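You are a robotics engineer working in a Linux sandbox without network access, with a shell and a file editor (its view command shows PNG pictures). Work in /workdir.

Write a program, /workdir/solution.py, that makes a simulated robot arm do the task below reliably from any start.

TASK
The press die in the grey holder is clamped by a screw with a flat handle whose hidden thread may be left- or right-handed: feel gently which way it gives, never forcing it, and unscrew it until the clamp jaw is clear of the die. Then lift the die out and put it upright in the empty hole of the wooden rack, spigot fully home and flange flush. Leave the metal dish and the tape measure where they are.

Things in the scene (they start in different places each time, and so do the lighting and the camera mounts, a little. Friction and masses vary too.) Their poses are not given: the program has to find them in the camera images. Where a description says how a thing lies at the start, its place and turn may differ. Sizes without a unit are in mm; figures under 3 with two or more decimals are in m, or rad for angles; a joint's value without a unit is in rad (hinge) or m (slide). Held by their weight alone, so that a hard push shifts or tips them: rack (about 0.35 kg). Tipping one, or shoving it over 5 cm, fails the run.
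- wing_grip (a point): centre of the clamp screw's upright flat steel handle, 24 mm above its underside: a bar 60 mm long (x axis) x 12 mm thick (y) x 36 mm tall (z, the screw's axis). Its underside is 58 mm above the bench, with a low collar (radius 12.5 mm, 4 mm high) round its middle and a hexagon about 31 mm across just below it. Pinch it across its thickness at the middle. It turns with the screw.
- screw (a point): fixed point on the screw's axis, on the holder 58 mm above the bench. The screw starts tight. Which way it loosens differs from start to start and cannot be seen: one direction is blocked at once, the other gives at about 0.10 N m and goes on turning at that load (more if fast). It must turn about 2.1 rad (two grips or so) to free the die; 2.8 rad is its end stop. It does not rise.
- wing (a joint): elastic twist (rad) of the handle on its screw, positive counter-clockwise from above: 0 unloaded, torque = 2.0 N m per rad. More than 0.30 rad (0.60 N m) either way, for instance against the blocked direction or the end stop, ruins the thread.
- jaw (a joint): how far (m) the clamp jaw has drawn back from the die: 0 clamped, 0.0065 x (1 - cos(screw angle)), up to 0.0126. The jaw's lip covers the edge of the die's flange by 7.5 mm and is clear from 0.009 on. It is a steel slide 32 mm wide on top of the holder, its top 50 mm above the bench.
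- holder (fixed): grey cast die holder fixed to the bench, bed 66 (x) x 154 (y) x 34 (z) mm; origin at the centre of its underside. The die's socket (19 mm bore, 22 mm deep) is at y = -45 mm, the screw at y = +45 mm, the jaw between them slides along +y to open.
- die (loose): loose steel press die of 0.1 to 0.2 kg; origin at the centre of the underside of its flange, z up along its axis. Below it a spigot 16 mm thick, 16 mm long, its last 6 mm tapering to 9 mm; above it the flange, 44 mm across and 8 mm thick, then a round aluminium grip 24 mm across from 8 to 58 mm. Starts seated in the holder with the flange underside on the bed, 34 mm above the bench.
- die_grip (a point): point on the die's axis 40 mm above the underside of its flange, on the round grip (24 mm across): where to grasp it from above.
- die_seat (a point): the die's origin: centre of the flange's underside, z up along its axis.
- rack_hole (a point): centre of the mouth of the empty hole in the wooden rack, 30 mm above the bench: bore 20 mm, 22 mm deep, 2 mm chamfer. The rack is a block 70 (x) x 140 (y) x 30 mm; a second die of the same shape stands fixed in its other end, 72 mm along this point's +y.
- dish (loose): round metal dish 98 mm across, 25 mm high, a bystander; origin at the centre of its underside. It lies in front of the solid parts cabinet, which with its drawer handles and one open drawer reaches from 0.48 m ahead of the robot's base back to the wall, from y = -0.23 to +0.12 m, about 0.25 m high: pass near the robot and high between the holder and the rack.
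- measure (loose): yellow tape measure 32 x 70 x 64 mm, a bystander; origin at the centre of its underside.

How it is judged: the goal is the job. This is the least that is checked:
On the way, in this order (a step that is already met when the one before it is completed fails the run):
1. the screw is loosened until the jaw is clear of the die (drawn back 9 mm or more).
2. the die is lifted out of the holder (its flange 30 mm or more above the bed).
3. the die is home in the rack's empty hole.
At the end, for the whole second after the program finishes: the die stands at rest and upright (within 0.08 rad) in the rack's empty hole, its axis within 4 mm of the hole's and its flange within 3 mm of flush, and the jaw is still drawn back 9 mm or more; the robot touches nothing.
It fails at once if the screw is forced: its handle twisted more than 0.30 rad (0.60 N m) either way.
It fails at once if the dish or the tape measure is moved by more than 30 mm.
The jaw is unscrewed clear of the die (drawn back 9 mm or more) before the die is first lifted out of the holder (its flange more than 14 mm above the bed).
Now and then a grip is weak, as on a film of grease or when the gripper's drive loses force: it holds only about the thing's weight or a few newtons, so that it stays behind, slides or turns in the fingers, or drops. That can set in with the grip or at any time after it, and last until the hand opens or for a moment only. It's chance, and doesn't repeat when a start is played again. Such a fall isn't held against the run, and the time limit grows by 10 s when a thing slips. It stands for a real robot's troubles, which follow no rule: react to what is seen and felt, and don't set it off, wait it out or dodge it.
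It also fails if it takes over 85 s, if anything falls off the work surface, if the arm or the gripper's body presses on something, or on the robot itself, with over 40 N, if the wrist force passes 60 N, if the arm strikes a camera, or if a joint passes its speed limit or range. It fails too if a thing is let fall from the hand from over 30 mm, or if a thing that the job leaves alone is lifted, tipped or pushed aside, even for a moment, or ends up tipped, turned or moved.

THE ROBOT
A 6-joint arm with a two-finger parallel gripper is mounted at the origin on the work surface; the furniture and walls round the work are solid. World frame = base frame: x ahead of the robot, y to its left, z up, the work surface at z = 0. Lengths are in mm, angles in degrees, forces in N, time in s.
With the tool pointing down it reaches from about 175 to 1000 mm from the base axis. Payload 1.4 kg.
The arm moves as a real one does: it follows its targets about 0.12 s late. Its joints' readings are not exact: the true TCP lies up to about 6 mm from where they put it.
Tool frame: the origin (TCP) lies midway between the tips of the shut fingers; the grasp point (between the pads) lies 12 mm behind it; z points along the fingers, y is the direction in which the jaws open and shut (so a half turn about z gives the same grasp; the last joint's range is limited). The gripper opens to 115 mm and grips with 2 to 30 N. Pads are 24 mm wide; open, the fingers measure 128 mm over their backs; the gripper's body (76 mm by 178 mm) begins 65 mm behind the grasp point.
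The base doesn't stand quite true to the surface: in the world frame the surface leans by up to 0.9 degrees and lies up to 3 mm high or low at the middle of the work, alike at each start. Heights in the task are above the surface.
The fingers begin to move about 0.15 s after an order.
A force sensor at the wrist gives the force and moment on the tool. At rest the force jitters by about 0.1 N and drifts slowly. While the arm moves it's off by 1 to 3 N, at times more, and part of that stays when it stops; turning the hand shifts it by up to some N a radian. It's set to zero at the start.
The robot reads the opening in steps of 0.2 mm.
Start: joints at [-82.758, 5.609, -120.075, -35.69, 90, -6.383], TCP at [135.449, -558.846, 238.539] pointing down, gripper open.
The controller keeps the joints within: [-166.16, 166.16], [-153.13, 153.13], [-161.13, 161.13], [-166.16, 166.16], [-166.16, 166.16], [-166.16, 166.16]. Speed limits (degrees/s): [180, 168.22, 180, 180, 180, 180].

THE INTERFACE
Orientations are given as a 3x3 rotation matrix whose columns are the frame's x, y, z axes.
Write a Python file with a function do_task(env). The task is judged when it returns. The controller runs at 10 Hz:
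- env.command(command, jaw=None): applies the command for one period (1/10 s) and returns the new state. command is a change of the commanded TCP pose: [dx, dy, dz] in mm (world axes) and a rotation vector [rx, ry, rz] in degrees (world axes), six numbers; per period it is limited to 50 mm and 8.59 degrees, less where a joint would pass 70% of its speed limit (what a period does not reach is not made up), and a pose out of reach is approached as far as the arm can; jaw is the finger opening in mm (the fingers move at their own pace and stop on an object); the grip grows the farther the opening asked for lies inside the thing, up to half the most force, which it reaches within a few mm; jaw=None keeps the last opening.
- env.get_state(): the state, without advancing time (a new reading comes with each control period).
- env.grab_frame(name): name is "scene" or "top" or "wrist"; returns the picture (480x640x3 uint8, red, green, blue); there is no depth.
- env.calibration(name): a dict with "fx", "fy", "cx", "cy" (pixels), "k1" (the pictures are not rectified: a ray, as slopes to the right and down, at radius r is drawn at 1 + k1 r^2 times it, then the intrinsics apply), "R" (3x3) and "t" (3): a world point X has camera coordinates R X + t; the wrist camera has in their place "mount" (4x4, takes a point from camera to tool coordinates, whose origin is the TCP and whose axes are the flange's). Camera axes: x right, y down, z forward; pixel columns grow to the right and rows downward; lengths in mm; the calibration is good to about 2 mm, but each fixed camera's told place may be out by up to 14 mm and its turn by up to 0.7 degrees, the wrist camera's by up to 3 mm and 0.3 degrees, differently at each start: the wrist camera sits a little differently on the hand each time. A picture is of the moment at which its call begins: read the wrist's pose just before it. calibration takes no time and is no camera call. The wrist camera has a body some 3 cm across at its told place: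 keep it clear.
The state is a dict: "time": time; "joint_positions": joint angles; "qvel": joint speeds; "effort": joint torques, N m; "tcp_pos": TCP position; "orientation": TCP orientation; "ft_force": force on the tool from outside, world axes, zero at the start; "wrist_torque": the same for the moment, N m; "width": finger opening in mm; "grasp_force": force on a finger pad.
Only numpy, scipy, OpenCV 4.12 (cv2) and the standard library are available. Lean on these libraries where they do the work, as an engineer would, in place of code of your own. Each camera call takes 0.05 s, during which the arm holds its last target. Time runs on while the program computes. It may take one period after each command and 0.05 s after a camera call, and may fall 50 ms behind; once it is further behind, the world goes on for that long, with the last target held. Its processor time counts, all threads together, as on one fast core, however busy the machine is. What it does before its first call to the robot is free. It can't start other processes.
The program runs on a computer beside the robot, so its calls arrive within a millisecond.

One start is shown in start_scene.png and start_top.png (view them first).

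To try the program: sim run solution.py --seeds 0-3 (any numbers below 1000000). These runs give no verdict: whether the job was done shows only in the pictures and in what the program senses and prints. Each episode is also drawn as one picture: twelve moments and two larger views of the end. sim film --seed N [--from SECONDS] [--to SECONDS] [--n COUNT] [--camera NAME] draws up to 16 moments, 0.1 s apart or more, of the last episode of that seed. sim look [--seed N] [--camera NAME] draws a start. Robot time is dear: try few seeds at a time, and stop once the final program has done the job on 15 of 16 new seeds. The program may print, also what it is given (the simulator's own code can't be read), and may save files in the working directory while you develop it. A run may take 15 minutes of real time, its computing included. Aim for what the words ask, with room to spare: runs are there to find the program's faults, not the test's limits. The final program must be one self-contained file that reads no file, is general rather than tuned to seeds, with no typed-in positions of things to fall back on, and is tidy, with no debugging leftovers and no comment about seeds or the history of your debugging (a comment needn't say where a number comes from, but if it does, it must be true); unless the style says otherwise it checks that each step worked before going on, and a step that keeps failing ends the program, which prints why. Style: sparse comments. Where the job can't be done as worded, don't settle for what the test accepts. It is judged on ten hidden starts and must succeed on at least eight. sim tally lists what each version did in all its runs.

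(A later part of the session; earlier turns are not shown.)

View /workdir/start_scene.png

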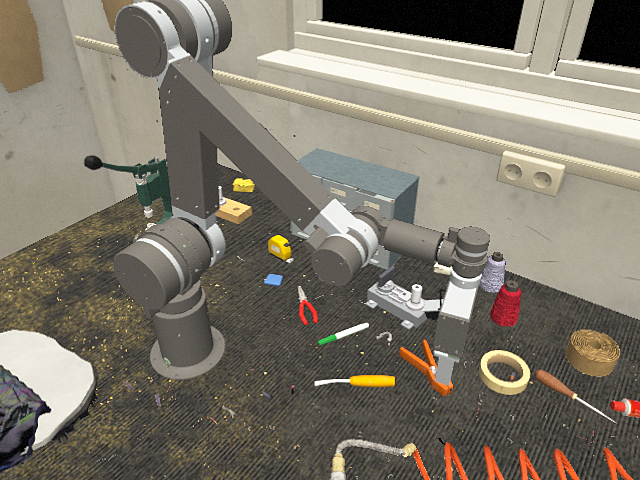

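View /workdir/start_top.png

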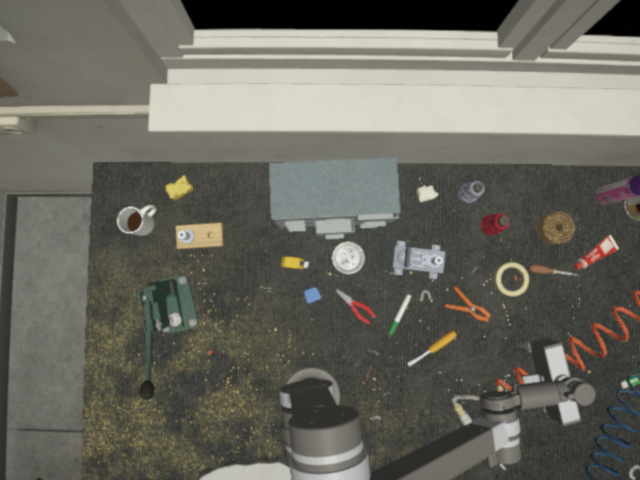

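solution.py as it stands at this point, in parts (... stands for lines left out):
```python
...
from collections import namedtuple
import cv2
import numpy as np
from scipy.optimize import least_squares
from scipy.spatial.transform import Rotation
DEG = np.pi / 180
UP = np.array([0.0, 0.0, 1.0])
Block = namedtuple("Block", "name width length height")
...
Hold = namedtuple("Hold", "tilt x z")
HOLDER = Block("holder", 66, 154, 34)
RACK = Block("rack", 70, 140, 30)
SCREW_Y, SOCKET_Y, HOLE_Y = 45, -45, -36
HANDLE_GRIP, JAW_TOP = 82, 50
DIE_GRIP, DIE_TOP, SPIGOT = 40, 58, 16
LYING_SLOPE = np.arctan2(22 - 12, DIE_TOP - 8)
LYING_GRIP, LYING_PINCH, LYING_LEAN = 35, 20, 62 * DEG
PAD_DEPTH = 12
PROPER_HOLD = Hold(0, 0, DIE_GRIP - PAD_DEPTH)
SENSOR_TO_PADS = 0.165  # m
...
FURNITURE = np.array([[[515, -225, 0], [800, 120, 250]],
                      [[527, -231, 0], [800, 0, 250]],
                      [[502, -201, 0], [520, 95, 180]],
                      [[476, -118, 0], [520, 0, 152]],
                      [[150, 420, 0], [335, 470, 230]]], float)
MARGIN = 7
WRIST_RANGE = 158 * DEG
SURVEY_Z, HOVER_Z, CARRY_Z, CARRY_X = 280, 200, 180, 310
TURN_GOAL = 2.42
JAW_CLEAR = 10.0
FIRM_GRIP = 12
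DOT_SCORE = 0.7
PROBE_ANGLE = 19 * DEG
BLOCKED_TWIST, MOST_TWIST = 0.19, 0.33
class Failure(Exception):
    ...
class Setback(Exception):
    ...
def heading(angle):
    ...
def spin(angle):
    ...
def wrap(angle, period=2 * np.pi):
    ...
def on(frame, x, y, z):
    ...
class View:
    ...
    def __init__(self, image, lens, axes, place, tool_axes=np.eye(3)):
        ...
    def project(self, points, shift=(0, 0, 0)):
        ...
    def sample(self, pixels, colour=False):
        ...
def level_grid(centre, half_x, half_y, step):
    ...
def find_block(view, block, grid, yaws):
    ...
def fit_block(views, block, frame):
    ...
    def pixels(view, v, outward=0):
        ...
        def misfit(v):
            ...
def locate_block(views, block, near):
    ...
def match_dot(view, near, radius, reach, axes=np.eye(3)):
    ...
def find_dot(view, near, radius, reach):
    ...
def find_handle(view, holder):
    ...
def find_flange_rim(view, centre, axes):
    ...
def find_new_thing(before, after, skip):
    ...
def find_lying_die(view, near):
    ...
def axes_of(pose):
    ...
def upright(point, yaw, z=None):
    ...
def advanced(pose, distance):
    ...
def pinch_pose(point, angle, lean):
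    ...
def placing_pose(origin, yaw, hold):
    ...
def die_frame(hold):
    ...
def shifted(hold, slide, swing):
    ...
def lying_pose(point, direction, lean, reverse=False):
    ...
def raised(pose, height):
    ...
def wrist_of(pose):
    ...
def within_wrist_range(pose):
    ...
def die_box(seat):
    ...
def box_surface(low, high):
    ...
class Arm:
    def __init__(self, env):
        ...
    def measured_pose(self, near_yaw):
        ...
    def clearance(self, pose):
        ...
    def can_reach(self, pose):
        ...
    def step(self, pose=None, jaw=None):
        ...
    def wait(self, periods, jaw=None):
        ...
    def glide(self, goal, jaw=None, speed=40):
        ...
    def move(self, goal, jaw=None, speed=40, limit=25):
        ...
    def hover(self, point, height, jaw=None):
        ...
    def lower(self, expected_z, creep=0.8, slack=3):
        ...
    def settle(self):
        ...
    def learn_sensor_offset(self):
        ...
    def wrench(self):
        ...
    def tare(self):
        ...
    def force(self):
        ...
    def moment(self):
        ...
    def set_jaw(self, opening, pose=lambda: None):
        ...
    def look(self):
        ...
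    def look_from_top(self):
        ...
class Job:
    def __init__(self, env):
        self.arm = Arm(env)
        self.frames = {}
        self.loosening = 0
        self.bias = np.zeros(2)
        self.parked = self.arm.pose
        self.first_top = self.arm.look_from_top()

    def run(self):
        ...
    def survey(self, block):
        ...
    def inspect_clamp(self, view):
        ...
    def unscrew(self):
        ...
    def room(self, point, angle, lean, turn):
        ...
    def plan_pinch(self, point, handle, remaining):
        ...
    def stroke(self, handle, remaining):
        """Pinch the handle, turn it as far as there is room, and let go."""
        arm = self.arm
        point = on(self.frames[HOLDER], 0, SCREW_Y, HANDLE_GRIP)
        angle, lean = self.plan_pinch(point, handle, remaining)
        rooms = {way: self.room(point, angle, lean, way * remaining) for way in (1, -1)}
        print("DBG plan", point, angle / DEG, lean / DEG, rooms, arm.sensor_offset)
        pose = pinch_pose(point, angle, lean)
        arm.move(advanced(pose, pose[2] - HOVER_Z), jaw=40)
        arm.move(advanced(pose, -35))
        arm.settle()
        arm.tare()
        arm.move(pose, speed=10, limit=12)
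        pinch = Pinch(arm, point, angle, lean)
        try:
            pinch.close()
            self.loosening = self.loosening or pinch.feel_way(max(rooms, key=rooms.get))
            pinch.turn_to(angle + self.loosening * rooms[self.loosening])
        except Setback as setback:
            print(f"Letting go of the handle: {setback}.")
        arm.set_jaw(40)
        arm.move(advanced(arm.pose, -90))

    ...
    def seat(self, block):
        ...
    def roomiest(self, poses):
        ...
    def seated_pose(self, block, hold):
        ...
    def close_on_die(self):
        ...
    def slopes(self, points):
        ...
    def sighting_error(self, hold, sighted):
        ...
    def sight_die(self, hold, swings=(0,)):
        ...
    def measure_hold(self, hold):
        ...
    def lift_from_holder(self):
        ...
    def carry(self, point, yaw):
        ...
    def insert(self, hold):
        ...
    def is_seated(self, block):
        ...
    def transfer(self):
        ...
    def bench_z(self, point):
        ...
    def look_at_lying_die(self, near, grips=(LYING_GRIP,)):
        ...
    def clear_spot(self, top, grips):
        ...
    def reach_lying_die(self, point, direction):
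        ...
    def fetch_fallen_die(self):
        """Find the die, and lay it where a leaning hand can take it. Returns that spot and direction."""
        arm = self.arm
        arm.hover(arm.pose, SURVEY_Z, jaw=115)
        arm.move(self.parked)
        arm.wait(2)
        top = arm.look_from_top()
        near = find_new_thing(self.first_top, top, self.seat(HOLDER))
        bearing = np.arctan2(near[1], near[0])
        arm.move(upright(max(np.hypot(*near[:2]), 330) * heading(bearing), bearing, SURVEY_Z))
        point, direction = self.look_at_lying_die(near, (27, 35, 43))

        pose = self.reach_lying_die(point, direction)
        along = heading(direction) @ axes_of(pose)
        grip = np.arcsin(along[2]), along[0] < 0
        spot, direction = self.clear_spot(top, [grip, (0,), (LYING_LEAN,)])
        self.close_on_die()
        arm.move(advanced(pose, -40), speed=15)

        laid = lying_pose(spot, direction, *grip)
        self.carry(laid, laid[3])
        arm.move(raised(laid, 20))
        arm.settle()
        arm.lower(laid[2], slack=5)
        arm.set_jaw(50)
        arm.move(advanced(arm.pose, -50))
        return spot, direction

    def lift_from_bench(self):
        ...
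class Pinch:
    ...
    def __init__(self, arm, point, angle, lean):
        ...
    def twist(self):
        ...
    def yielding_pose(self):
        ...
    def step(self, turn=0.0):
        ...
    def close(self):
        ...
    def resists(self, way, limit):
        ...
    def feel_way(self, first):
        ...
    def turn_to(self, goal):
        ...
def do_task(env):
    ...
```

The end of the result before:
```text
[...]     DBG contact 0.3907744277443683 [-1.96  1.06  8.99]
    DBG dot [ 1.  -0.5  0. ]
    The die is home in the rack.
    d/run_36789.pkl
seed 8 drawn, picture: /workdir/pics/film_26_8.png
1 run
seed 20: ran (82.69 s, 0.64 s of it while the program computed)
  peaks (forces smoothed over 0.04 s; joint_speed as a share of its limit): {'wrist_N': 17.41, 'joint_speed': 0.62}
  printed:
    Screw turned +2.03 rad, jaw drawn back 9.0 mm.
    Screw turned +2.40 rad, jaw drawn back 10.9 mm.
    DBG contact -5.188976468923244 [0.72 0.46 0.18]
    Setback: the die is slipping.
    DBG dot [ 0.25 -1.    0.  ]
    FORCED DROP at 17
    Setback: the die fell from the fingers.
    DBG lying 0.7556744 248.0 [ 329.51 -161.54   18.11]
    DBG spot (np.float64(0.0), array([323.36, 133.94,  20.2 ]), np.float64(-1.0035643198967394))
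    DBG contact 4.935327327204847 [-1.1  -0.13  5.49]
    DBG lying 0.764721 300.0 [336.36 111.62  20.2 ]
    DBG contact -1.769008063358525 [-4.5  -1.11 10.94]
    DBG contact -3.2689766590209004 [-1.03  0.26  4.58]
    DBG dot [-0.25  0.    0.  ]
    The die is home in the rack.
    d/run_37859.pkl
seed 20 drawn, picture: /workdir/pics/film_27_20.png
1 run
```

```bash
cd /workdir; sed -i '/print("DBG/d; s/arm.lower(laid\[2\], slack=5)/arm.lower(laid[2], slack=7)/' solution.py; cat solution.py; awk 'length>120' solution.py; python3 -m pyflakes solution.py
```

```text
"""Unscrew the die clamp, then move the press die from the holder to the rack.

Lengths are in mm, angles in rad, forces in N and torques in N m.
"""
from collections import namedtuple

import cv2
import numpy as np
from scipy.optimize import least_squares
from scipy.spatial.transform import Rotation

DEG = np.pi / 180
UP = np.array([0.0, 0.0, 1.0])

Block = namedtuple("Block", "name width length height")
# The die in the tool frame: its tilt about the pinch axis, and its origin's x and z.
Hold = namedtuple("Hold", "tilt x z")

HOLDER = Block("holder", 66, 154, 34)
RACK = Block("rack", 70, 140, 30)
SCREW_Y, SOCKET_Y, HOLE_Y = 45, -45, -36
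HANDLE_GRIP, JAW_TOP = 82, 50
DIE_GRIP, DIE_TOP, SPIGOT = 40, 58, 16
LYING_SLOPE = np.arctan2(22 - 12, DIE_TOP - 8)
LYING_GRIP, LYING_PINCH, LYING_LEAN = 35, 20, 62 * DEG
PAD_DEPTH = 12
PROPER_HOLD = Hold(0, 0, DIE_GRIP - PAD_DEPTH)
SENSOR_TO_PADS = 0.165  # m

# Furniture as boxes: the cabinet's front, right side, handles and open drawer; the bench press.
FURNITURE = np.array([[[515, -225, 0], [800, 120, 250]],
                      [[527, -231, 0], [800, 0, 250]],
                      [[502, -201, 0], [520, 95, 180]],
                      [[476, -118, 0], [520, 0, 152]],
                      [[150, 420, 0], [335, 470, 230]]], float)
MARGIN = 7
WRIST_RANGE = 158 * DEG
SURVEY_Z, HOVER_Z, CARRY_Z, CARRY_X = 280, 200, 180, 310

TURN_GOAL = 2.42
JAW_CLEAR = 10.0
FIRM_GRIP = 12
DOT_SCORE = 0.7
PROBE_ANGLE = 19 * DEG
BLOCKED_TWIST, MOST_TWIST = 0.19, 0.33


class Failure(Exception):
    """The job cannot go on."""


class Setback(Exception):
    """A step went wrong and can be tried again."""


def heading(angle):
    return np.array([np.cos(angle), np.sin(angle), 0.0])


def spin(angle):
    return Rotation.from_rotvec(angle * UP).as_matrix()


def wrap(angle, period=2 * np.pi):
    return (angle + period / 2) % period - period / 2


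def on(frame, x, y, z):
    """World position of points given in a frame (x, y, z, yaw)."""
    return frame[:3] + np.stack(np.broadcast_arrays(x, y, z), -1) @ spin(frame[3]).T


# ---------------------------------------------------------------- vision

class View:
    """A picture together with the camera's pose."""

    def __init__(self, image, lens, axes, place, tool_axes=np.eye(3)):
        self.image, self.lens, self.axes, self.place = image, lens, axes, place
        self.tool_axes = tool_axes
        self.grey = cv2.cvtColor(image, cv2.COLOR_RGB2GRAY).astype(np.float32)

    def project(self, points, shift=(0, 0, 0)):
        p = (points - self.place - self.tool_axes @ shift) @ self.axes
        u = p[..., :2] / p[..., 2:]
        u = u * (1 + self.lens["k1"] * (u * u).sum(-1, keepdims=True))
        return u * [self.lens["fx"], self.lens["fy"]] + [self.lens["cx"], self.lens["cy"]]

    def sample(self, pixels, colour=False):
        return cv2.remap(self.image if colour else self.grey, pixels.astype(np.float32), None,
                         cv2.INTER_LINEAR)


def level_grid(centre, half_x, half_y, step):
    x, y = np.meshgrid(np.arange(-half_x, half_x + step / 2, step),
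                       np.arange(-half_y, half_y + step / 2, step), indexing="ij")
    return np.dstack([x, y, 0 * x]) + centre


def find_block(view, block, grid, yaws):
    """Rough frame of the holder or the rack: the best-filled box of its colour."""
    step = grid[1, 0, 0] - grid[0, 0, 0]
    plan = view.sample(view.project(grid), colour=True)
    hue, sat, val = cv2.split(cv2.cvtColor(plan, cv2.COLOR_RGB2HSV))
    bright = val > 1.5 * np.median(val[val > 0])
    tint = (hue > 8) & (hue < 32) & (sat > 50) & (sat < 165) if block is RACK else sat < 60
    mask = (bright & tint).astype(np.float32)
    offsets = level_grid(0, 120, 120, step)
    best, frame = 0.5, None
    for yaw in yaws:
        beyond = (abs(offsets @ spin(yaw))[..., :2] - [block.width / 2, block.length / 2]).max(-1)
        inside, around = beyond < 0, (beyond > 6) & (beyond < 30)
        kernel = (inside / inside.sum() - around / around.sum()).astype(np.float32)
        score = cv2.filter2D(mask, -1, kernel, borderType=cv2.BORDER_CONSTANT)
        if score.max() > best:
            best, frame = score.max(), np.r_[grid.reshape(-1, 3)[score.argmax(), :2], 0, yaw]
    if frame is None:
        raise Failure(f"the {block.name} is not in sight")
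    return frame


def fit_block(views, block, frame):
    """Fit the outline of the block's top. Returns its frame and the camera mount's error.

    The mount's error is only observable from views at different turns of the hand.
    """
    t = np.linspace(-0.92, 0.92, 30)
    one = np.ones_like(t)
    x = np.r_[one, -one, t, t] * block.width / 2
    y = np.r_[t, t, one, -one] * block.length / 2
    out_x, out_y = np.repeat([[1, -1, 0, 0], [0, 0, 1, -1]], len(t), axis=1)

    def pixels(view, v, outward=0):
        points = on(v[:4], x + outward * out_x, y + outward * out_y, block.height)
        return view.project(points, np.r_[v[4:], 0])

    v = np.r_[frame, 0, 0]
    for reach in (12, 6, 3):
        steps = np.arange(-reach, reach + 0.1, 0.25)
        edges = []
        for view in views:
            at = pixels(view, v)
            normal = pixels(view, v, 1) - at
            normal /= np.linalg.norm(normal, axis=1, keepdims=True)
            profile = view.sample(at[:, None] + steps[:, None] * normal[:, None])
            drop = profile[:, :-6] - profile[:, 6:]
            edges.append((at + steps[drop.argmax(1) + 3, None] * normal, normal, drop.max(1) > 15))

        def misfit(v):
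            gaps = [((pixels(view, v) - at) * normal).sum(1)[seen]
                    for view, (at, normal, seen) in zip(views, edges)]
            return np.concatenate(gaps + [[v[2] / 10], v[4:] / 4])

        fit = least_squares(misfit, v, loss="cauchy", f_scale=reach / 6, x_scale=[1, 1, 1, 0.01, 1, 1])
        v = fit.x
    if (abs(fit.fun) < 1.5).sum() < 0.5 * len(x) * len(views):
        raise Failure(f"the {block.name}'s outline does not fit the pictures")
    return v[:4], np.r_[v[4:], 0]


def locate_block(views, block, near):
    grid = level_grid(near[:3] + block.height * UP, 150, 150, 3)
    return fit_block(views, block, find_block(views[0], block, grid, near[3] + np.arange(-12, 13, 3) * DEG))


def match_dot(view, near, radius, reach, axes=np.eye(3)):
    """Score and centre of the best match for a dark dot on a bright face that spans two axes."""
    step = 0.25
    rim = radius + 4
    grid = level_grid(0, reach + rim, reach + rim, step) @ axes.T + near
    r = np.linalg.norm(level_grid(0, rim, rim, step), axis=-1)
    template = np.clip(r - radius + 0.5, 0, 1).astype(np.float32)
    plan = view.sample(view.project(grid))
    score = cv2.matchTemplate(plan, template, cv2.TM_CCOEFF_NORMED, mask=(r < rim).astype(np.float32))
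    score[~(score <= 1)] = 0
    i, j = np.unravel_index(score.argmax(), score.shape)
    return score[i, j], grid[i + len(r) // 2, j + len(r) // 2]


def find_dot(view, near, radius, reach):
    score, dot = match_dot(view, near, radius, reach)
    return dot if score > DOT_SCORE else None


def find_handle(view, holder):
    """World direction of the dark handle, modulo a half turn."""
    bed = np.median(view.sample(view.project(on(holder, *level_grid(0, 30, 70, 2).T[:2], HOLDER.height))))
    bar = level_grid(0, 27, 5, 1).reshape(-1, 3) + np.array([64, 76, 88])[:, None, None] * UP
    screw = on(holder, 0, SCREW_Y, 0)
    angles = np.arange(-90, 90) * DEG
    light = np.array([view.sample(view.project(bar @ spin(a).T + screw)).clip(0.7 * bed, 0.9 * bed).mean()
                      for a in angles]) / bed
    if light.min() > 0.76:
        raise Failure("the handle is not in sight")
    weight = np.clip(light.min() + 0.004 - light, 0, None)
    return np.angle((weight * np.exp(2j * angles)).sum()) / 2


def find_flange_rim(view, centre, axes):
    """Where the bright top of a held die's flange ends, searching outward along its x axis."""
    points = centre + np.arange(9, 42, 0.25)[:, None] * axes[:, 0]
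    pixels = view.project(points + np.arange(-3, 4)[:, None, None] * axes[:, 1])
    blue = view.sample(pixels, colour=True)[..., 2].mean(0)
    return points[(blue[:-6] - blue[6:]).argmax() + 3]


def find_new_thing(before, after, skip):
    """Where the bench has turned bright between two top pictures, away from the point to skip."""
    grid = level_grid([400, 0, 15], 280, 640, 3)
    old, new = (view.sample(view.project(grid)) for view in (before, after))
    gain = new - cv2.dilate(old, np.ones((3, 3))) * np.median(new) / np.median(old)
    gain = cv2.GaussianBlur(gain.clip(0), None, 4) * (np.linalg.norm((grid - skip)[..., :2], axis=-1) > 20)
    if gain.max() < 8:
        raise Failure("the fallen die is not in sight")
    return grid.reshape(-1, 3)[gain.argmax()]


def find_lying_die(view, near):
    """The origin of a die on its side, and the direction in which its spigot points."""
    grid = level_grid(near, 100, 100, 1)
    plan = view.sample(view.project(grid))
    plan = plan.clip(np.median(plan), 2 * np.median(plan))
    offsets = level_grid(0, 55, 55, 1)
    found = []
    for angle in np.arange(0, 360, 4) * DEG:
        along, across, _ = (offsets @ spin(angle)).transpose(2, 0, 1)
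        z, across = 20 - along, abs(across)
        flange = abs(z - 4) < 4 + 4.3 * np.sqrt(np.clip(1 - (across / 22) ** 2, 0, 1))
        shape = (flange & (across < 22) | (z > 0) & (z < DIE_TOP) & (across < 12)
                 | (z < 4) & (z > -SPIGOT) & (across < np.minimum(8, 4.5 + 0.58 * (z + SPIGOT))))
        around = (cv2.dilate(shape.astype(np.uint8), np.ones((13, 13))) > 0) & ~shape
        score = cv2.matchTemplate(plan, (shape / shape.sum() - around / around.sum()).astype(np.float32),
                                  cv2.TM_CCORR)
        i, j = np.unravel_index(score.argmax(), score.shape)
        found.append((score[i, j] / plan.min(), angle, grid[i + 55, j + 55] + 20 * heading(angle)))
    contrast, angle, origin = max(found, key=lambda match: match[0])
    if contrast < 0.3:
        raise Failure("the fallen die cannot be made out")
    return origin, angle


# ---------------------------------------------------------------- hand poses
# A pose is (x, y, z, yaw, lean x, lean y): the tool points down with its x axis at yaw,
# which is not wrapped, and is then leant by a level rotation vector.

def axes_of(pose):
    return Rotation.from_rotvec([*pose[4:], 0]).as_matrix() @ spin(pose[3]) @ np.diag([1.0, -1, -1])


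def upright(point, yaw, z=None):
    return np.array([point[0], point[1], point[2] if z is None else z, yaw, 0, 0])


def advanced(pose, distance):
    """The pose moved along the fingers."""
    return pose + np.r_[distance * axes_of(pose)[:, 2], 0, 0, 0]


def pinch_pose(point, angle, lean):
    """Pads at the point and parallel to a level bar that runs in the given direction."""
    bar = Rotation.from_rotvec([*lean, 0]).inv().apply(heading(angle))
    yaw = angle + wrap(np.arctan2(bar[1], bar[0]) - angle)
    return advanced(np.r_[point, yaw, lean], PAD_DEPTH)


def placing_pose(origin, yaw, hold):
    """The hand's pose with the held die upright at the origin."""
    pose = np.r_[origin, yaw, hold.tilt * heading(yaw + np.pi / 2)[:2]]
    pose[:3] -= axes_of(pose) @ [hold.x, 0, hold.z]
    return pose


def die_frame(hold):
    """The held die's origin and axes (z towards the spigot) in the tool frame."""
    return np.array([hold.x, 0, hold.z]), Rotation.from_euler("y", hold.tilt).as_matrix()


def shifted(hold, slide, swing):
    """The hold after the die has slid along its axis and swung between the pads."""
    origin, axes = die_frame(hold)
    reach = (origin + PAD_DEPTH * UP) @ axes[:, 2]
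    tilt = hold.tilt + swing
    x, _, z = origin - reach * axes[:, 2] + (reach + slide) * np.array([np.sin(tilt), 0, np.cos(tilt)])
    return Hold(tilt, x, z)


def lying_pose(point, direction, lean, reverse=False):
    """The hand across a lying die whose spigot points in a direction, leant towards the die's top."""
    pose = pinch_pose(point, direction + np.pi * reverse, lean * heading(direction - np.pi / 2)[:2])
    pose[3] += 2 * np.pi * round(wrist_of(pose)[1] / (2 * np.pi))
    return pose


def raised(pose, height):
    return pose + np.r_[height * UP, 0, 0, 0]


def wrist_of(pose):
    """The place of joint 4, and the angle of joint 6, from the arm's link lengths."""
    axes = axes_of(pose)
    joint5 = pose[:3] - 212 * axes[:, 2]
    base = np.arctan2(joint5[1], joint5[0]) - np.arcsin(64 / max(np.hypot(*joint5[:2]), 65))
    link = np.cross(axes[:, 2], heading(base + np.pi / 2))
    link /= np.linalg.norm(link)
    angle = np.arctan2(-link @ axes[:, 1], link @ axes[:, 0])
    return (joint5 - 168 * link) @ spin(base), base - pose[3] + wrap(angle - base + pose[3])


def within_wrist_range(pose):
    angle = wrist_of(pose)[1]
    return pose + np.r_[0, 0, 0, angle - np.clip(angle, -WRIST_RANGE, WRIST_RANGE), 0, 0]


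def die_box(seat):
    return [seat - [12, 12, 0], seat + [12, 12, DIE_TOP]]


def box_surface(low, high):
    ticks = [np.linspace(a, b, int((b - a) / 12) + 2) for a, b in zip(low, high)]
    points = np.stack(np.meshgrid(*ticks), -1).reshape(-1, 3)
    return points[((points == low) | (points == high)).any(1)]


class Arm:
    def __init__(self, env):
        self.env = env
        self.lens = env.calibration("wrist")
        self.mount = np.array(self.lens["mount"], float)
        eye = self.mount[:3, 3]
        self.hull = np.vstack([box_surface([-38, -89, -170], [38, 89, -77]),
                               box_surface([-12, -27, -77], [12, 27, 0]),
                               box_surface([-40, -40, -260], [40, 40, -170]),
                               box_surface(eye - [35, 16, 16], eye + 16)])
        self.obstacles = FURNITURE
        self.state = env.get_state()
        self.pose = self.measured_pose(0)
        self.unloaded = []
        self.sensor_offset = np.zeros(3)
        self.zero = np.zeros(6)

    def measured_pose(self, near_yaw):
        axes = np.array(self.state["orientation"])
        lean = Rotation.align_vectors(axes[:, 2], -UP)[0]
        x_axis = lean.inv().apply(axes[:, 0])
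        yaw = near_yaw + wrap(np.arctan2(x_axis[1], x_axis[0]) - near_yaw)
        return np.r_[self.state["tcp_pos"], yaw, lean.as_rotvec()[:2]]

    def clearance(self, pose):
        """Distance between the hand, with its camera, and the nearest obstacle."""
        points = (self.hull @ axes_of(pose).T + pose[:3])[:, None]
        gaps = np.maximum(np.maximum(self.obstacles[:, 0] - points, points - self.obstacles[:, 1]), 0)
        return np.sqrt((gaps ** 2).sum(-1).min())

    def can_reach(self, pose):
        (radius, _, height), angle = wrist_of(pose)
        unfolded = np.hypot(radius, height - 277) > 155 and radius > 150 and height > 90
        return unfolded and abs(angle) < WRIST_RANGE and self.clearance(pose) > MARGIN

    def step(self, pose=None, jaw=None):
        pose = self.pose if pose is None else pose
< truncated lines 361-620 >
...e camera's rays to points in the tool frame."""
        rays = np.array(points) - self.arm.mount[:3, 3]
        return rays[:, 0] / rays[:, 2]

    def sighting_error(self, hold, sighted):
        origin, axes = die_frame(hold)
        return sighted - self.slopes([origin + axes @ [0, 0, -DIE_TOP], origin + axes @ [22, 0, -8]])

    def sight_die(self, hold, swings=(0,)):
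        """Slopes of the rays to the held die's top dot and flange rim, or None if it is not seen."""
        view = self.arm.look()
        tcp, tool = np.array(self.arm.state["tcp_pos"]), view.tool_axes
        matches = []
        for swing in swings:
            origin, axes = die_frame(shifted(hold, 5, swing))
            origin, axes = tcp + tool @ origin, tool @ axes
            score, dot = match_dot(view, origin - DIE_TOP * axes[:, 2], 5, 12, axes)
            matches.append((score, dot, find_flange_rim(view, origin - 8 * axes[:, 2], axes)))
        score, dot, rim = max(matches, key=lambda match: match[0])
        return self.slopes((np.array([dot, rim]) - tcp) @ tool) if score > DOT_SCORE else None

    def measure_hold(self, hold):
        """Correct a hold for any sliding and swinging that the wrist camera shows."""
        sighted = self.sight_die(hold, np.array([0, -20, 20]) * DEG)
        if self.arm.state["width"] < 18:
            raise Setback("the die fell from the fingers")
        if sighted is None:
            return hold
        fit = least_squares(lambda v: 100 * (self.sighting_error(shifted(hold, *v), sighted) - self.bias),
                            [0, 0], bounds=([-10, -0.7], [30, 0.7]))
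        slide, swing = fit.x
        if abs(slide) < 2 and abs(swing) < 3 * DEG:
            return hold
        print(f"The die sits {slide:.0f} mm and {swing / DEG:.0f} degrees off in the fingers.")
        return shifted(hold, slide, swing)

    def lift_from_holder(self):
        """Lift the die in two stages, and put it back if it lags behind the fingers."""
        arm = self.arm
        pose = self.seated_pose(HOLDER, PROPER_HOLD)
        arm.move(upright(pose, pose[3], HOVER_Z), jaw=50)
        arm.move(raised(pose, 45))
        arm.settle()
        arm.move(pose, speed=12, limit=12)
        self.close_on_die()
        gripped = self.sight_die(PROPER_HOLD)
        if gripped is None:
            raise Setback("the die is not seen between the fingers")
        for height, speed in ((12, 5), (30, 10)):
            arm.move(raised(pose, height), speed=speed, limit=12)
            arm.step()
            sighted = self.sight_die(PROPER_HOLD)
            if sighted is None:
                if arm.state["width"] > 18:
                    arm.lower(pose[2] + height / 2)
                raise Setback("the die stayed behind")
            slide = (PROPER_HOLD.z - DIE_TOP - arm.mount[2, 3]) * (gripped[0] / sighted[0] - 1)
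            if slide > 3 or arm.state["grasp_force"] < FIRM_GRIP:
                arm.lower(pose[2] + min(slide, height))
                raise Setback("the die is slipping")
        self.bias = self.sighting_error(shifted(PROPER_HOLD, slide, 0), sighted)
        return shifted(PROPER_HOLD, slide, 0)

    def carry(self, point, yaw):
        """Take the die over a point, passing between the robot and the cabinet."""
        arm = self.arm
        start = arm.pose
        route = [upright(start, start[3], CARRY_Z)]
        if min(start[1], point[1]) < 200 and max(start[1], point[1]) > -200:
            route += [upright([CARRY_X, np.clip(y, -230, 230)], turn, CARRY_Z)
                      for y, turn in ((start[1], start[3]), (point[1], yaw))]
        for pose in route + [upright(point, yaw, CARRY_Z)]:
            for _ in arm.glide(within_wrist_range(pose)):
                if arm.state["width"] < 18:
                    raise Setback("the die fell from the fingers")

    def insert(self, hold):
        arm = self.arm
        goal = self.seated_pose(RACK, hold)
        self.carry(goal, goal[3])
        for _ in range(3):
            arm.move(raised(goal, 60))
            arm.settle()
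            expected, hold = hold, self.measure_hold(hold)
            if hold is not expected:
                goal = self.seated_pose(RACK, hold)
                arm.move(raised(goal, 60))
                arm.wait(2)
            arm.move(raised(goal, SPIGOT + 12), speed=15, limit=15)
            height = arm.lower(goal[2])
            if arm.state["width"] < 18:
                raise Setback("the die fell from the fingers")
            if height < goal[2] + 6:
                return
            print("The die stopped short of home; looking at the rack again.")
            arm.move(raised(goal, 60))
            arm.hover(goal, HOVER_Z)
            arm.settle()
            self.frames[RACK], _ = locate_block([arm.look()], RACK, self.frames[RACK])
            goal = self.seated_pose(RACK, hold)
        raise Failure("the die does not go into the rack's hole")

    def is_seated(self, block):
        arm = self.arm
        if np.linalg.norm((self.seat(block) - arm.pose[:3])[:2]) > 180:
            return False
        arm.hover(self.seat(block), HOVER_Z, jaw=75)
        arm.wait(3)
        view = arm.look()
        self.frames[block], _ = locate_block([view], block, self.frames[block])
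        top = self.seat(block) + DIE_TOP * UP
        dot = find_dot(view, top, 5, 8)
        return dot is not None and np.linalg.norm(dot - top) < 3.5

    def transfer(self):
        arm = self.arm
        lift = self.lift_from_holder
        for _ in range(5):
            screw = on(self.frames[HOLDER], 0, SCREW_Y, 0)
            arm.obstacles = np.r_[FURNITURE, [die_box(on(self.frames[RACK], 0, -HOLE_Y, RACK.height)),
                                              [screw - [25, 25, 0], screw + [25, 25, HANDLE_GRIP + 12]]]]
            try:
                self.insert(lift())
            except Setback as setback:
                print(f"Setback: {setback}.")
            arm.set_jaw(50)
            if arm.pose[2] < CARRY_Z - 50:
                arm.move(advanced(arm.pose, -70))
            if self.is_seated(RACK):
                print("The die is home in the rack.")
                return
            lift = self.lift_from_holder if self.is_seated(HOLDER) else self.lift_from_bench
        raise Failure("the die could not be moved to the rack")

    # ---- getting back a fallen die

    def bench_z(self, point):
        """Height of the bench at a point, between those found at the holder and the rack."""
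        y, z = np.array(sorted(frame[1:3].tolist() for frame in self.frames.values())).T
        return np.interp(point[1], y, z)

    def look_at_lying_die(self, near, grips=(LYING_GRIP,)):
        """The point on the lying die with most room beside it for fingers, and its spigot's direction."""
        self.arm.settle()
        view = self.arm.look()
        origin, direction = find_lying_die(view, np.r_[near[:2], self.bench_z(near) + LYING_PINCH])
        slots = np.vstack([level_grid([0, side, 0], 14, 6, 1) for side in (-22, 22)]) @ spin(direction).T
        points = [origin - grip * heading(direction) for grip in grips]
        return min(points, key=lambda point: view.sample(view.project(point + slots)).mean()), direction

    def clear_spot(self, top, grips):
        """The least cluttered place and direction in which the lying die allows all the grips."""
        bench = np.median(top.sample(top.project(level_grid([300, 0, 0], 150, 500, 10))))
        footprint = level_grid([-70, 0, 0], 140, 110, 5)
        spots = []
        for bearing in np.arange(-45, 46, 7.5) * DEG:
            point = 350 * heading(bearing)
            point[2] = self.bench_z(point) + LYING_PINCH
            for direction in bearing + np.r_[-140:-70:15, 80:141:15] * DEG:
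                if all(self.arm.can_reach(lying_pose(point, direction, *grip)) for grip in grips):
                    plan = top.sample(top.project(footprint @ spin(direction).T + point), colour=True)
                    spots.append(((plan.max(-1) > 1.9 * bench).mean(), point, direction))
        if not spots:
            raise Failure("there is no clear spot for turning the die upright")
        return min(spots, key=lambda spot: spot[0])[1:]

    def reach_lying_die(self, point, direction):
        """Feel a way down to the lying die, leaning away from whatever the hand meets."""
        arm = self.arm
        leans = [size * heading(axis)[:2] for size in (15 * DEG, 30 * DEG) for axis in np.arange(0, 360, 45) * DEG]
        poses = [pinch_pose(point, wrap(direction) + turn, lean)
                 for turn in np.pi * np.arange(-1, 2) for lean in leans + [(0, 0)]]
        tips = np.array([[x, y, 0] for x in (-12, 12) for y in (-23, 23)])
        lowest = point[2] - LYING_PINCH + 5
        poses = [raised(pose, max(lowest - (tips @ axes_of(pose)[2]).min() - pose[2], 0)) for pose in poses]
        opening, aside = 32, np.zeros(6)
        for _ in range(4):
            pose = self.roomiest(poses) + aside
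            arm.move(advanced(pose, pose[2] - HOVER_Z), jaw=opening)
            arm.move(advanced(pose, -60))
            arm.settle()
            arm.tare()
            for _ in arm.glide(pose, speed=2.5):
                if np.linalg.norm(arm.force) > 4:
                    break
            else:
                return pose
            print("The hand touched something on the way to the die.")
            pads = advanced(arm.pose, -PAD_DEPTH)[:3]
            lever = 1000 * np.cross(arm.force, arm.moment) / (arm.force @ arm.force)
            if np.linalg.norm(lever) > 40:
                x, y, z = pads + lever
                arm.obstacles = np.r_[arm.obstacles, [[[x - 10, y - 10, 0], [x + 10, y + 10, pads[2] + 60]]]]
            else:
                across = axes_of(pose)[:, 1]
                opening = 29
                aside[:3] -= 2.5 * np.sign(lever @ across) * across
            arm.step(advanced(arm.pose, -12))
            arm.move(advanced(pose, -120))
        raise Failure("the fallen die is hemmed in")

    def fetch_fallen_die(self):
        """Find the die, and lay it where a leaning hand can take it. Returns that spot and direction."""
        arm = self.arm
        arm.hover(arm.pose, SURVEY_Z, jaw=115)
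        arm.move(self.parked)
        arm.wait(2)
        top = arm.look_from_top()
        near = find_new_thing(self.first_top, top, self.seat(HOLDER))
        bearing = np.arctan2(near[1], near[0])
        arm.move(upright(max(np.hypot(*near[:2]), 330) * heading(bearing), bearing, SURVEY_Z))
        point, direction = self.look_at_lying_die(near, (27, 35, 43))

        pose = self.reach_lying_die(point, direction)
        along = heading(direction) @ axes_of(pose)
        grip = np.arcsin(along[2]), along[0] < 0
        spot, direction = self.clear_spot(top, [grip, (0,), (LYING_LEAN,)])
        self.close_on_die()
        arm.move(advanced(pose, -40), speed=15)

        laid = lying_pose(spot, direction, *grip)
        self.carry(laid, laid[3])
        arm.move(raised(laid, 20))
        arm.settle()
        arm.lower(laid[2], slack=7)
        arm.set_jaw(50)
        arm.move(advanced(arm.pose, -50))
        return spot, direction

    def lift_from_bench(self):
        """Take the fallen die with the hand leant over its top, so that a lesser lean sets it upright."""
        arm = self.arm
        spot, direction = self.fetch_fallen_die()
        arm.move(raised(lying_pose(spot, direction, 0), 150), jaw=75)
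        point, direction = self.look_at_lying_die(spot)
        pose = lying_pose(point, direction, 0)
        arm.move(raised(pose, 10), jaw=50)
        arm.settle()
        bench = arm.lower(self.bench_z(point), creep=0.5, slack=7)
        point[2] = bench + LYING_PINCH
        pose = lying_pose(point, direction, LYING_LEAN)
        arm.move(raised(arm.pose, 18))
        arm.move(raised(pose, 8))
        arm.wait(2)
        arm.move(pose, speed=5, limit=12)
        self.close_on_die()
        arm.move(raised(pose, 25), speed=10)

        origin = point + LYING_GRIP * heading(direction)
        origin[2] = bench + 22 * np.cos(LYING_SLOPE) + 8 * np.sin(LYING_SLOPE)
        x, _, z = (origin - pose[:3]) @ axes_of(pose)
        return Hold(np.pi / 2 + LYING_SLOPE - LYING_LEAN, x, z)


class Pinch:
    """The hand on the screw's handle, giving way to side forces as it turns."""

    def __init__(self, arm, point, angle, lean):
        self.arm, self.point, self.angle, self.lean = arm, point.copy(), angle, lean

    @property
    def twist(self):
        """Torque that the hand puts on the screw."""
        return -self.arm.moment[2]

    def yielding_pose(self):
        force = self.arm.force
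        self.point += np.clip(0.04 * (force - np.clip(force, -2, 2)), -0.6, 0.6)
        return pinch_pose(self.point, self.angle, self.lean)

    def step(self, turn=0.0):
        self.angle += turn
        self.arm.step(self.yielding_pose())
        # Leaning pads stand further apart on the flat handle.
        cant = np.arcsin(abs(axes_of(self.arm.pose)[2, 1]))
        spread = self.arm.state["width"] - 12 - 17 * np.tan(cant)
        if spread > 3 + 4 * np.linalg.norm(self.lean):
            raise Setback("the handle turns in the fingers")
        if self.arm.state["width"] < 9:
            raise Setback("the fingers are not on the handle")
        if np.linalg.norm(self.arm.force) > 25:
            raise Setback("the hand is pressing on something")

    def close(self):
        self.arm.set_jaw(4, self.yielding_pose)
        for _ in range(3):
            self.step(-np.clip(self.twist / 10, -DEG, DEG))

    def resists(self, way, limit):
        """Whether the twist passes the limit and stays there once the hand has paused."""
        limit += 0.08 * np.linalg.norm(self.lean)
        for _ in range(3):
            if way * self.twist < limit:
                return False
            self.step()
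        return True

    def feel_way(self, first):
        """Creep each way in turn; returns the way in which the screw goes on giving."""
        start = self.angle
        for way in (first, -first):
            while not self.resists(way, BLOCKED_TWIST):
                travel = way * (self.angle - start)
                if travel > PROBE_ANGLE - DEG:
                    return way
                self.step(way * DEG * (2 if travel < -2 * DEG else 1))
        raise Setback("the screw gives neither way")

    def turn_to(self, goal):
        speed = DEG
        while abs(goal - self.angle) > 1e-6:
            left = goal - self.angle
            speed = min(speed + DEG / 2, 4 * DEG, abs(left) / 2 + DEG, abs(left))
            self.step(np.sign(left) * speed)
            if self.resists(np.sign(left), MOST_TWIST):
                self.step(-np.sign(left) * 5 * DEG)
                raise Setback("the screw resists")
        self.step()
        self.step()


def do_task(env):
    try:
        Job(env).run()
    except Failure as failure:
        print(f"Stopped: {failure}.")
```

```bash
cd /workdir; python3 - <<'E'
s=open('solution.py').read()
def rep(a,b):
    global s
    assert s.count(a)==1,a
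    s=s.replace(a,b)
rep('''def upright(point, yaw, z=None):
    return np.array([point[0], point[1], point[2] if z is None else z, yaw, 0, 0])''','''def upright(point, yaw, z):
    return np.array([point[0], point[1], z, yaw, 0, 0])''')
rep("advanced(arm.pose, -90)","advanced(arm.pose, -105)")
rep("np.linalg.norm(dot - top) < 3.5","np.linalg.norm(dot - top) < 4")
rep("# Furniture as boxes: the cabinet's front, right side, handles and open drawer; the bench press.","# Keep-out boxes of the fixed furniture: the cabinet's front, right side, handles and open drawer,\n# and the bench press.")
rep('''        unfolded = np''','''        # Joint 4 must stay away from the shoulder, the base and the bench.
        unfolded = np''')
rep("self.parked = self.arm.pose","self.parked = self.arm.pose.copy()")
open('solution.py','w').write(s)
E
grep -n "upright(" solution.py; sed -n 362,470p solution.py; sim run solution.py --seeds 200-207
```

```text
251:def upright(point, yaw, z):
395:        self.move(within_wrist_range(upright(point, self.pose[3], height)), jaw)
493:            arm.move(upright(frame, yaw, SURVEY_Z), jaw=115)
662:        arm.move(upright(pose, pose[3], HOVER_Z), jaw=50)
689:        route = [upright(start, start[3], CARRY_Z)]
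691:            route += [upright([CARRY_X, np.clip(y, -230, 230)], turn, CARRY_Z)
693:        for pose in route + [upright(point, yaw, CARRY_Z)]:
832:        arm.move(upright(max(np.hypot(*near[:2]), 330) * heading(bearing), bearing, SURVEY_Z))
        pose = self.pose if pose is None else pose
        turn = Rotation.from_matrix(axes_of(pose) @ axes_of(self.pose).T).as_rotvec()
        self.state = self.env.command([*(pose - self.pose)[:3], *(turn / DEG)], jaw=jaw)
        self.pose = np.array(pose)

    def wait(self, periods, jaw=None):
        for _ in range(periods):
            self.step(jaw=jaw)

    def glide(self, goal, jaw=None, speed=40):
        """Move with a smooth start and stop, yielding after every period."""
        start, change = self.pose, goal - self.pose
        radius = min(np.hypot(*start[:2]), np.hypot(*goal[:2]))
        distance = np.linalg.norm(change[:3])
        periods = max(distance / min(speed, radius / 8), np.linalg.norm(change[3:]) / (7 * DEG),
                      abs(wrist_of(goal)[1] - wrist_of(start)[1]) / (10 * DEG))
        ramp = np.ones(4) / 4
        shares = np.cumsum(np.convolve(np.ones(int(periods) + 1), ramp))
        for share in shares / shares[-1]:
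            self.step(start + share * change, jaw)
            yield

    def move(self, goal, jaw=None, speed=40, limit=25):
        """Free move, which backs off and fails if the hand meets something."""
        calm, trail = np.array(self.state["ft_force"]), [self.pose] * 4
        for _ in self.glide(goal, jaw, speed):
            trail.append(self.pose)
            if np.linalg.norm(self.state["ft_force"] - calm) > limit:
                for pose in trail[-2:-6:-1]:
                    self.step(pose)
                raise Failure("the hand ran into something")

    def hover(self, point, height, jaw=None):
        self.move(within_wrist_range(upright(point, self.pose[3], height)), jaw)

    def lower(self, expected_z, creep=0.8, slack=3):
        """Descend, giving way sideways, until something bears the hand's push. Returns the height.

        The hand creeps within the slack of the expected height, and stops 3 mm below that band.
        """
        self.tare()
        while self.force[2] < 3.5 and self.pose[2] > expected_z - slack - 3:
            pose = raised(self.pose, -np.clip((self.pose[2] - expected_z - slack) / 2, creep, 3.5))
            side = self.force[:2]
            pose[:2] += np.clip(0.15 * (side - np.clip(side, -1.5, 1.5)), -0.7, 0.7)
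            self.step(pose)
        height = self.state["tcp_pos"][2]
        self.step(raised(self.pose, np.clip(height - self.pose[2], 0, 8)))
        return height

    def settle(self):
        """Come to rest in free air, making up for any motion that the controller cut short."""
        self.wait(4)
        goal, actual = self.pose, self.measured_pose(self.pose[3])
        if np.linalg.norm((goal - actual)[:3]) > 4 or np.linalg.norm((goal - actual)[3:]) > 1.5 * DEG:
            self.pose = actual
            self.move(goal)
            self.wait(4)

    def learn_sensor_offset(self):
        """From readings at rest, fit the part of the force offset that turns with the hand."""
        self.unloaded.append((np.c_[self.state["orientation"], np.eye(3)], self.state["ft_force"]))
        rows, forces = zip(*self.unloaded)
        self.sensor_offset = np.linalg.lstsq(np.vstack(rows), np.concatenate(forces), rcond=0.05)[0][:3]

    def wrench(self):
        force = self.state["ft_force"] - self.state["orientation"] @ self.sensor_offset
        return np.r_[force, self.state["wrist_torque"]]

    def tare(self):
        first = self.wrench()
        self.step()
        self.zero = (first + self.wrench()) / 2

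    @property
    def force(self):
        return (self.wrench() - self.zero)[:3]

    @property
    def moment(self):
        """Moment on the hand about the point between the pads."""
        lever = SENSOR_TO_PADS * axes_of(self.pose)[:, 2]
        return (self.wrench() - self.zero)[3:] - np.cross(lever, self.force)

    def set_jaw(self, opening, pose=lambda: None):
        """Order an opening and wait until the fingers have stopped."""
        for count in range(25):
            before = self.state["width"]
            self.step(pose(), opening)
            if count >= 3 and abs(self.state["width"] - before) < 0.5:
                break

    def look(self):
        state = self.env.get_state()
        image = self.env.grab_frame("wrist")
        axes = np.array(state["orientation"])
        return View(image, self.lens, axes @ self.mount[:3, :3],
                    state["tcp_pos"] + axes @ self.mount[:3, 3], axes)

    def look_from_top(self):
        lens = self.env.calibration("top")
        axes = np.array(lens["R"]).T
        return View(self.env.grab_frame("top"), lens, axes, -axes @ lens["t"])


# ---------------------------------------------------------------- the job

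class Job:
    def __init__(self, env):
seed 200: ran (33.07 s, 0.17 s of it while the program computed)
  peaks (forces smoothed over 0.04 s; joint_speed as a share of its limit): {'wrist_N': 9.55, 'joint_speed': 0.4}
  printed:
    Screw turned +2.39 rad, jaw drawn back 10.9 mm.
    The die is home in the rack.
seed 201: ran (33.67 s, 0.17 s of it while the program computed)
  peaks (forces smoothed over 0.04 s; joint_speed as a share of its limit): {'wrist_N': 6.93, 'joint_speed': 0.4}
  printed:
    Screw turned +2.38 rad, jaw drawn back 10.9 mm.
    The die is home in the rack.
seed 202: ran (35.48 s, 0.17 s of it while the program computed)
  peaks (forces smoothed over 0.04 s; joint_speed as a share of its limit): {'wrist_N': 9.18, 'joint_speed': 0.41}
  printed:
    Screw turned -2.33 rad, jaw drawn back 11.1 mm.
    The die is home in the rack.
seed 203: ran (33.77 s, 0.17 s of it while the program computed)
  peaks (forces smoothed over 0.04 s; joint_speed as a share of its limit): {'wrist_N': 8.68, 'joint_speed': 0.39}
  printed:
    Screw turned +2.38 rad, jaw drawn back 10.5 mm.
    The die is home in the rack.
seed 204: ran (34.08 s, 0.17 s of it while the program computed)
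  peaks (forces smoothed over 0.04 s; joint_speed as a share of its limit): {'wrist_N': 4.17, 'joint_speed': 0.4}
  printed:
    Screw turned +2.39 rad, jaw drawn back 10.9 mm.
    The die is home in the rack.
seed 205: ran (40.82 s, 0.17 s of it while the program computed)
  peaks (forces smoothed over 0.04 s; joint_speed as a share of its limit): {'wrist_N': 8.11, 'joint_speed': 0.39}
  printed:
    Screw turned +2.38 rad, jaw drawn back 10.6 mm.
    Setback: the die is slipping.
    The die is home in the rack.
seed 206: ran (33.38 s, 0.18 s of it while the program computed)
  peaks (forces smoothed over 0.04 s; joint_speed as a share of its limit): {'wrist_N': 9.78, 'joint_speed': 0.39}
  printed:
    Screw turned +2.39 rad, jaw drawn back 10.7 mm.
    The die is home in the rack.
seed 207: ran (36.38 s, 0.18 s of it while the program computed)
  peaks (forces smoothed over 0.04 s; joint_speed as a share of its limit): {'wrist_N': 9.04, 'joint_speed': 0.4}
  printed:
    Screw turned -2.34 rad, jaw drawn back 11.2 mm.
    The die is home in the rack.
seed 200 drawn, picture: /workdir/pics/film_35_200.png
seed 201 drawn, picture: /workdir/pics/film_35_201.png
seed 202 drawn, picture: /workdir/pics/film_35_202.png
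seed 203 drawn, picture: /workdir/pics/film_35_203.png
seed 204 drawn, picture: /workdir/pics/film_35_204.png
seed 205 drawn, picture: /workdir/pics/film_35_205.png
seed 206 drawn, picture: /workdir/pics/film_35_206.png
seed 207 drawn, picture: /workdir/pics/film_35_207.png
8 run
```

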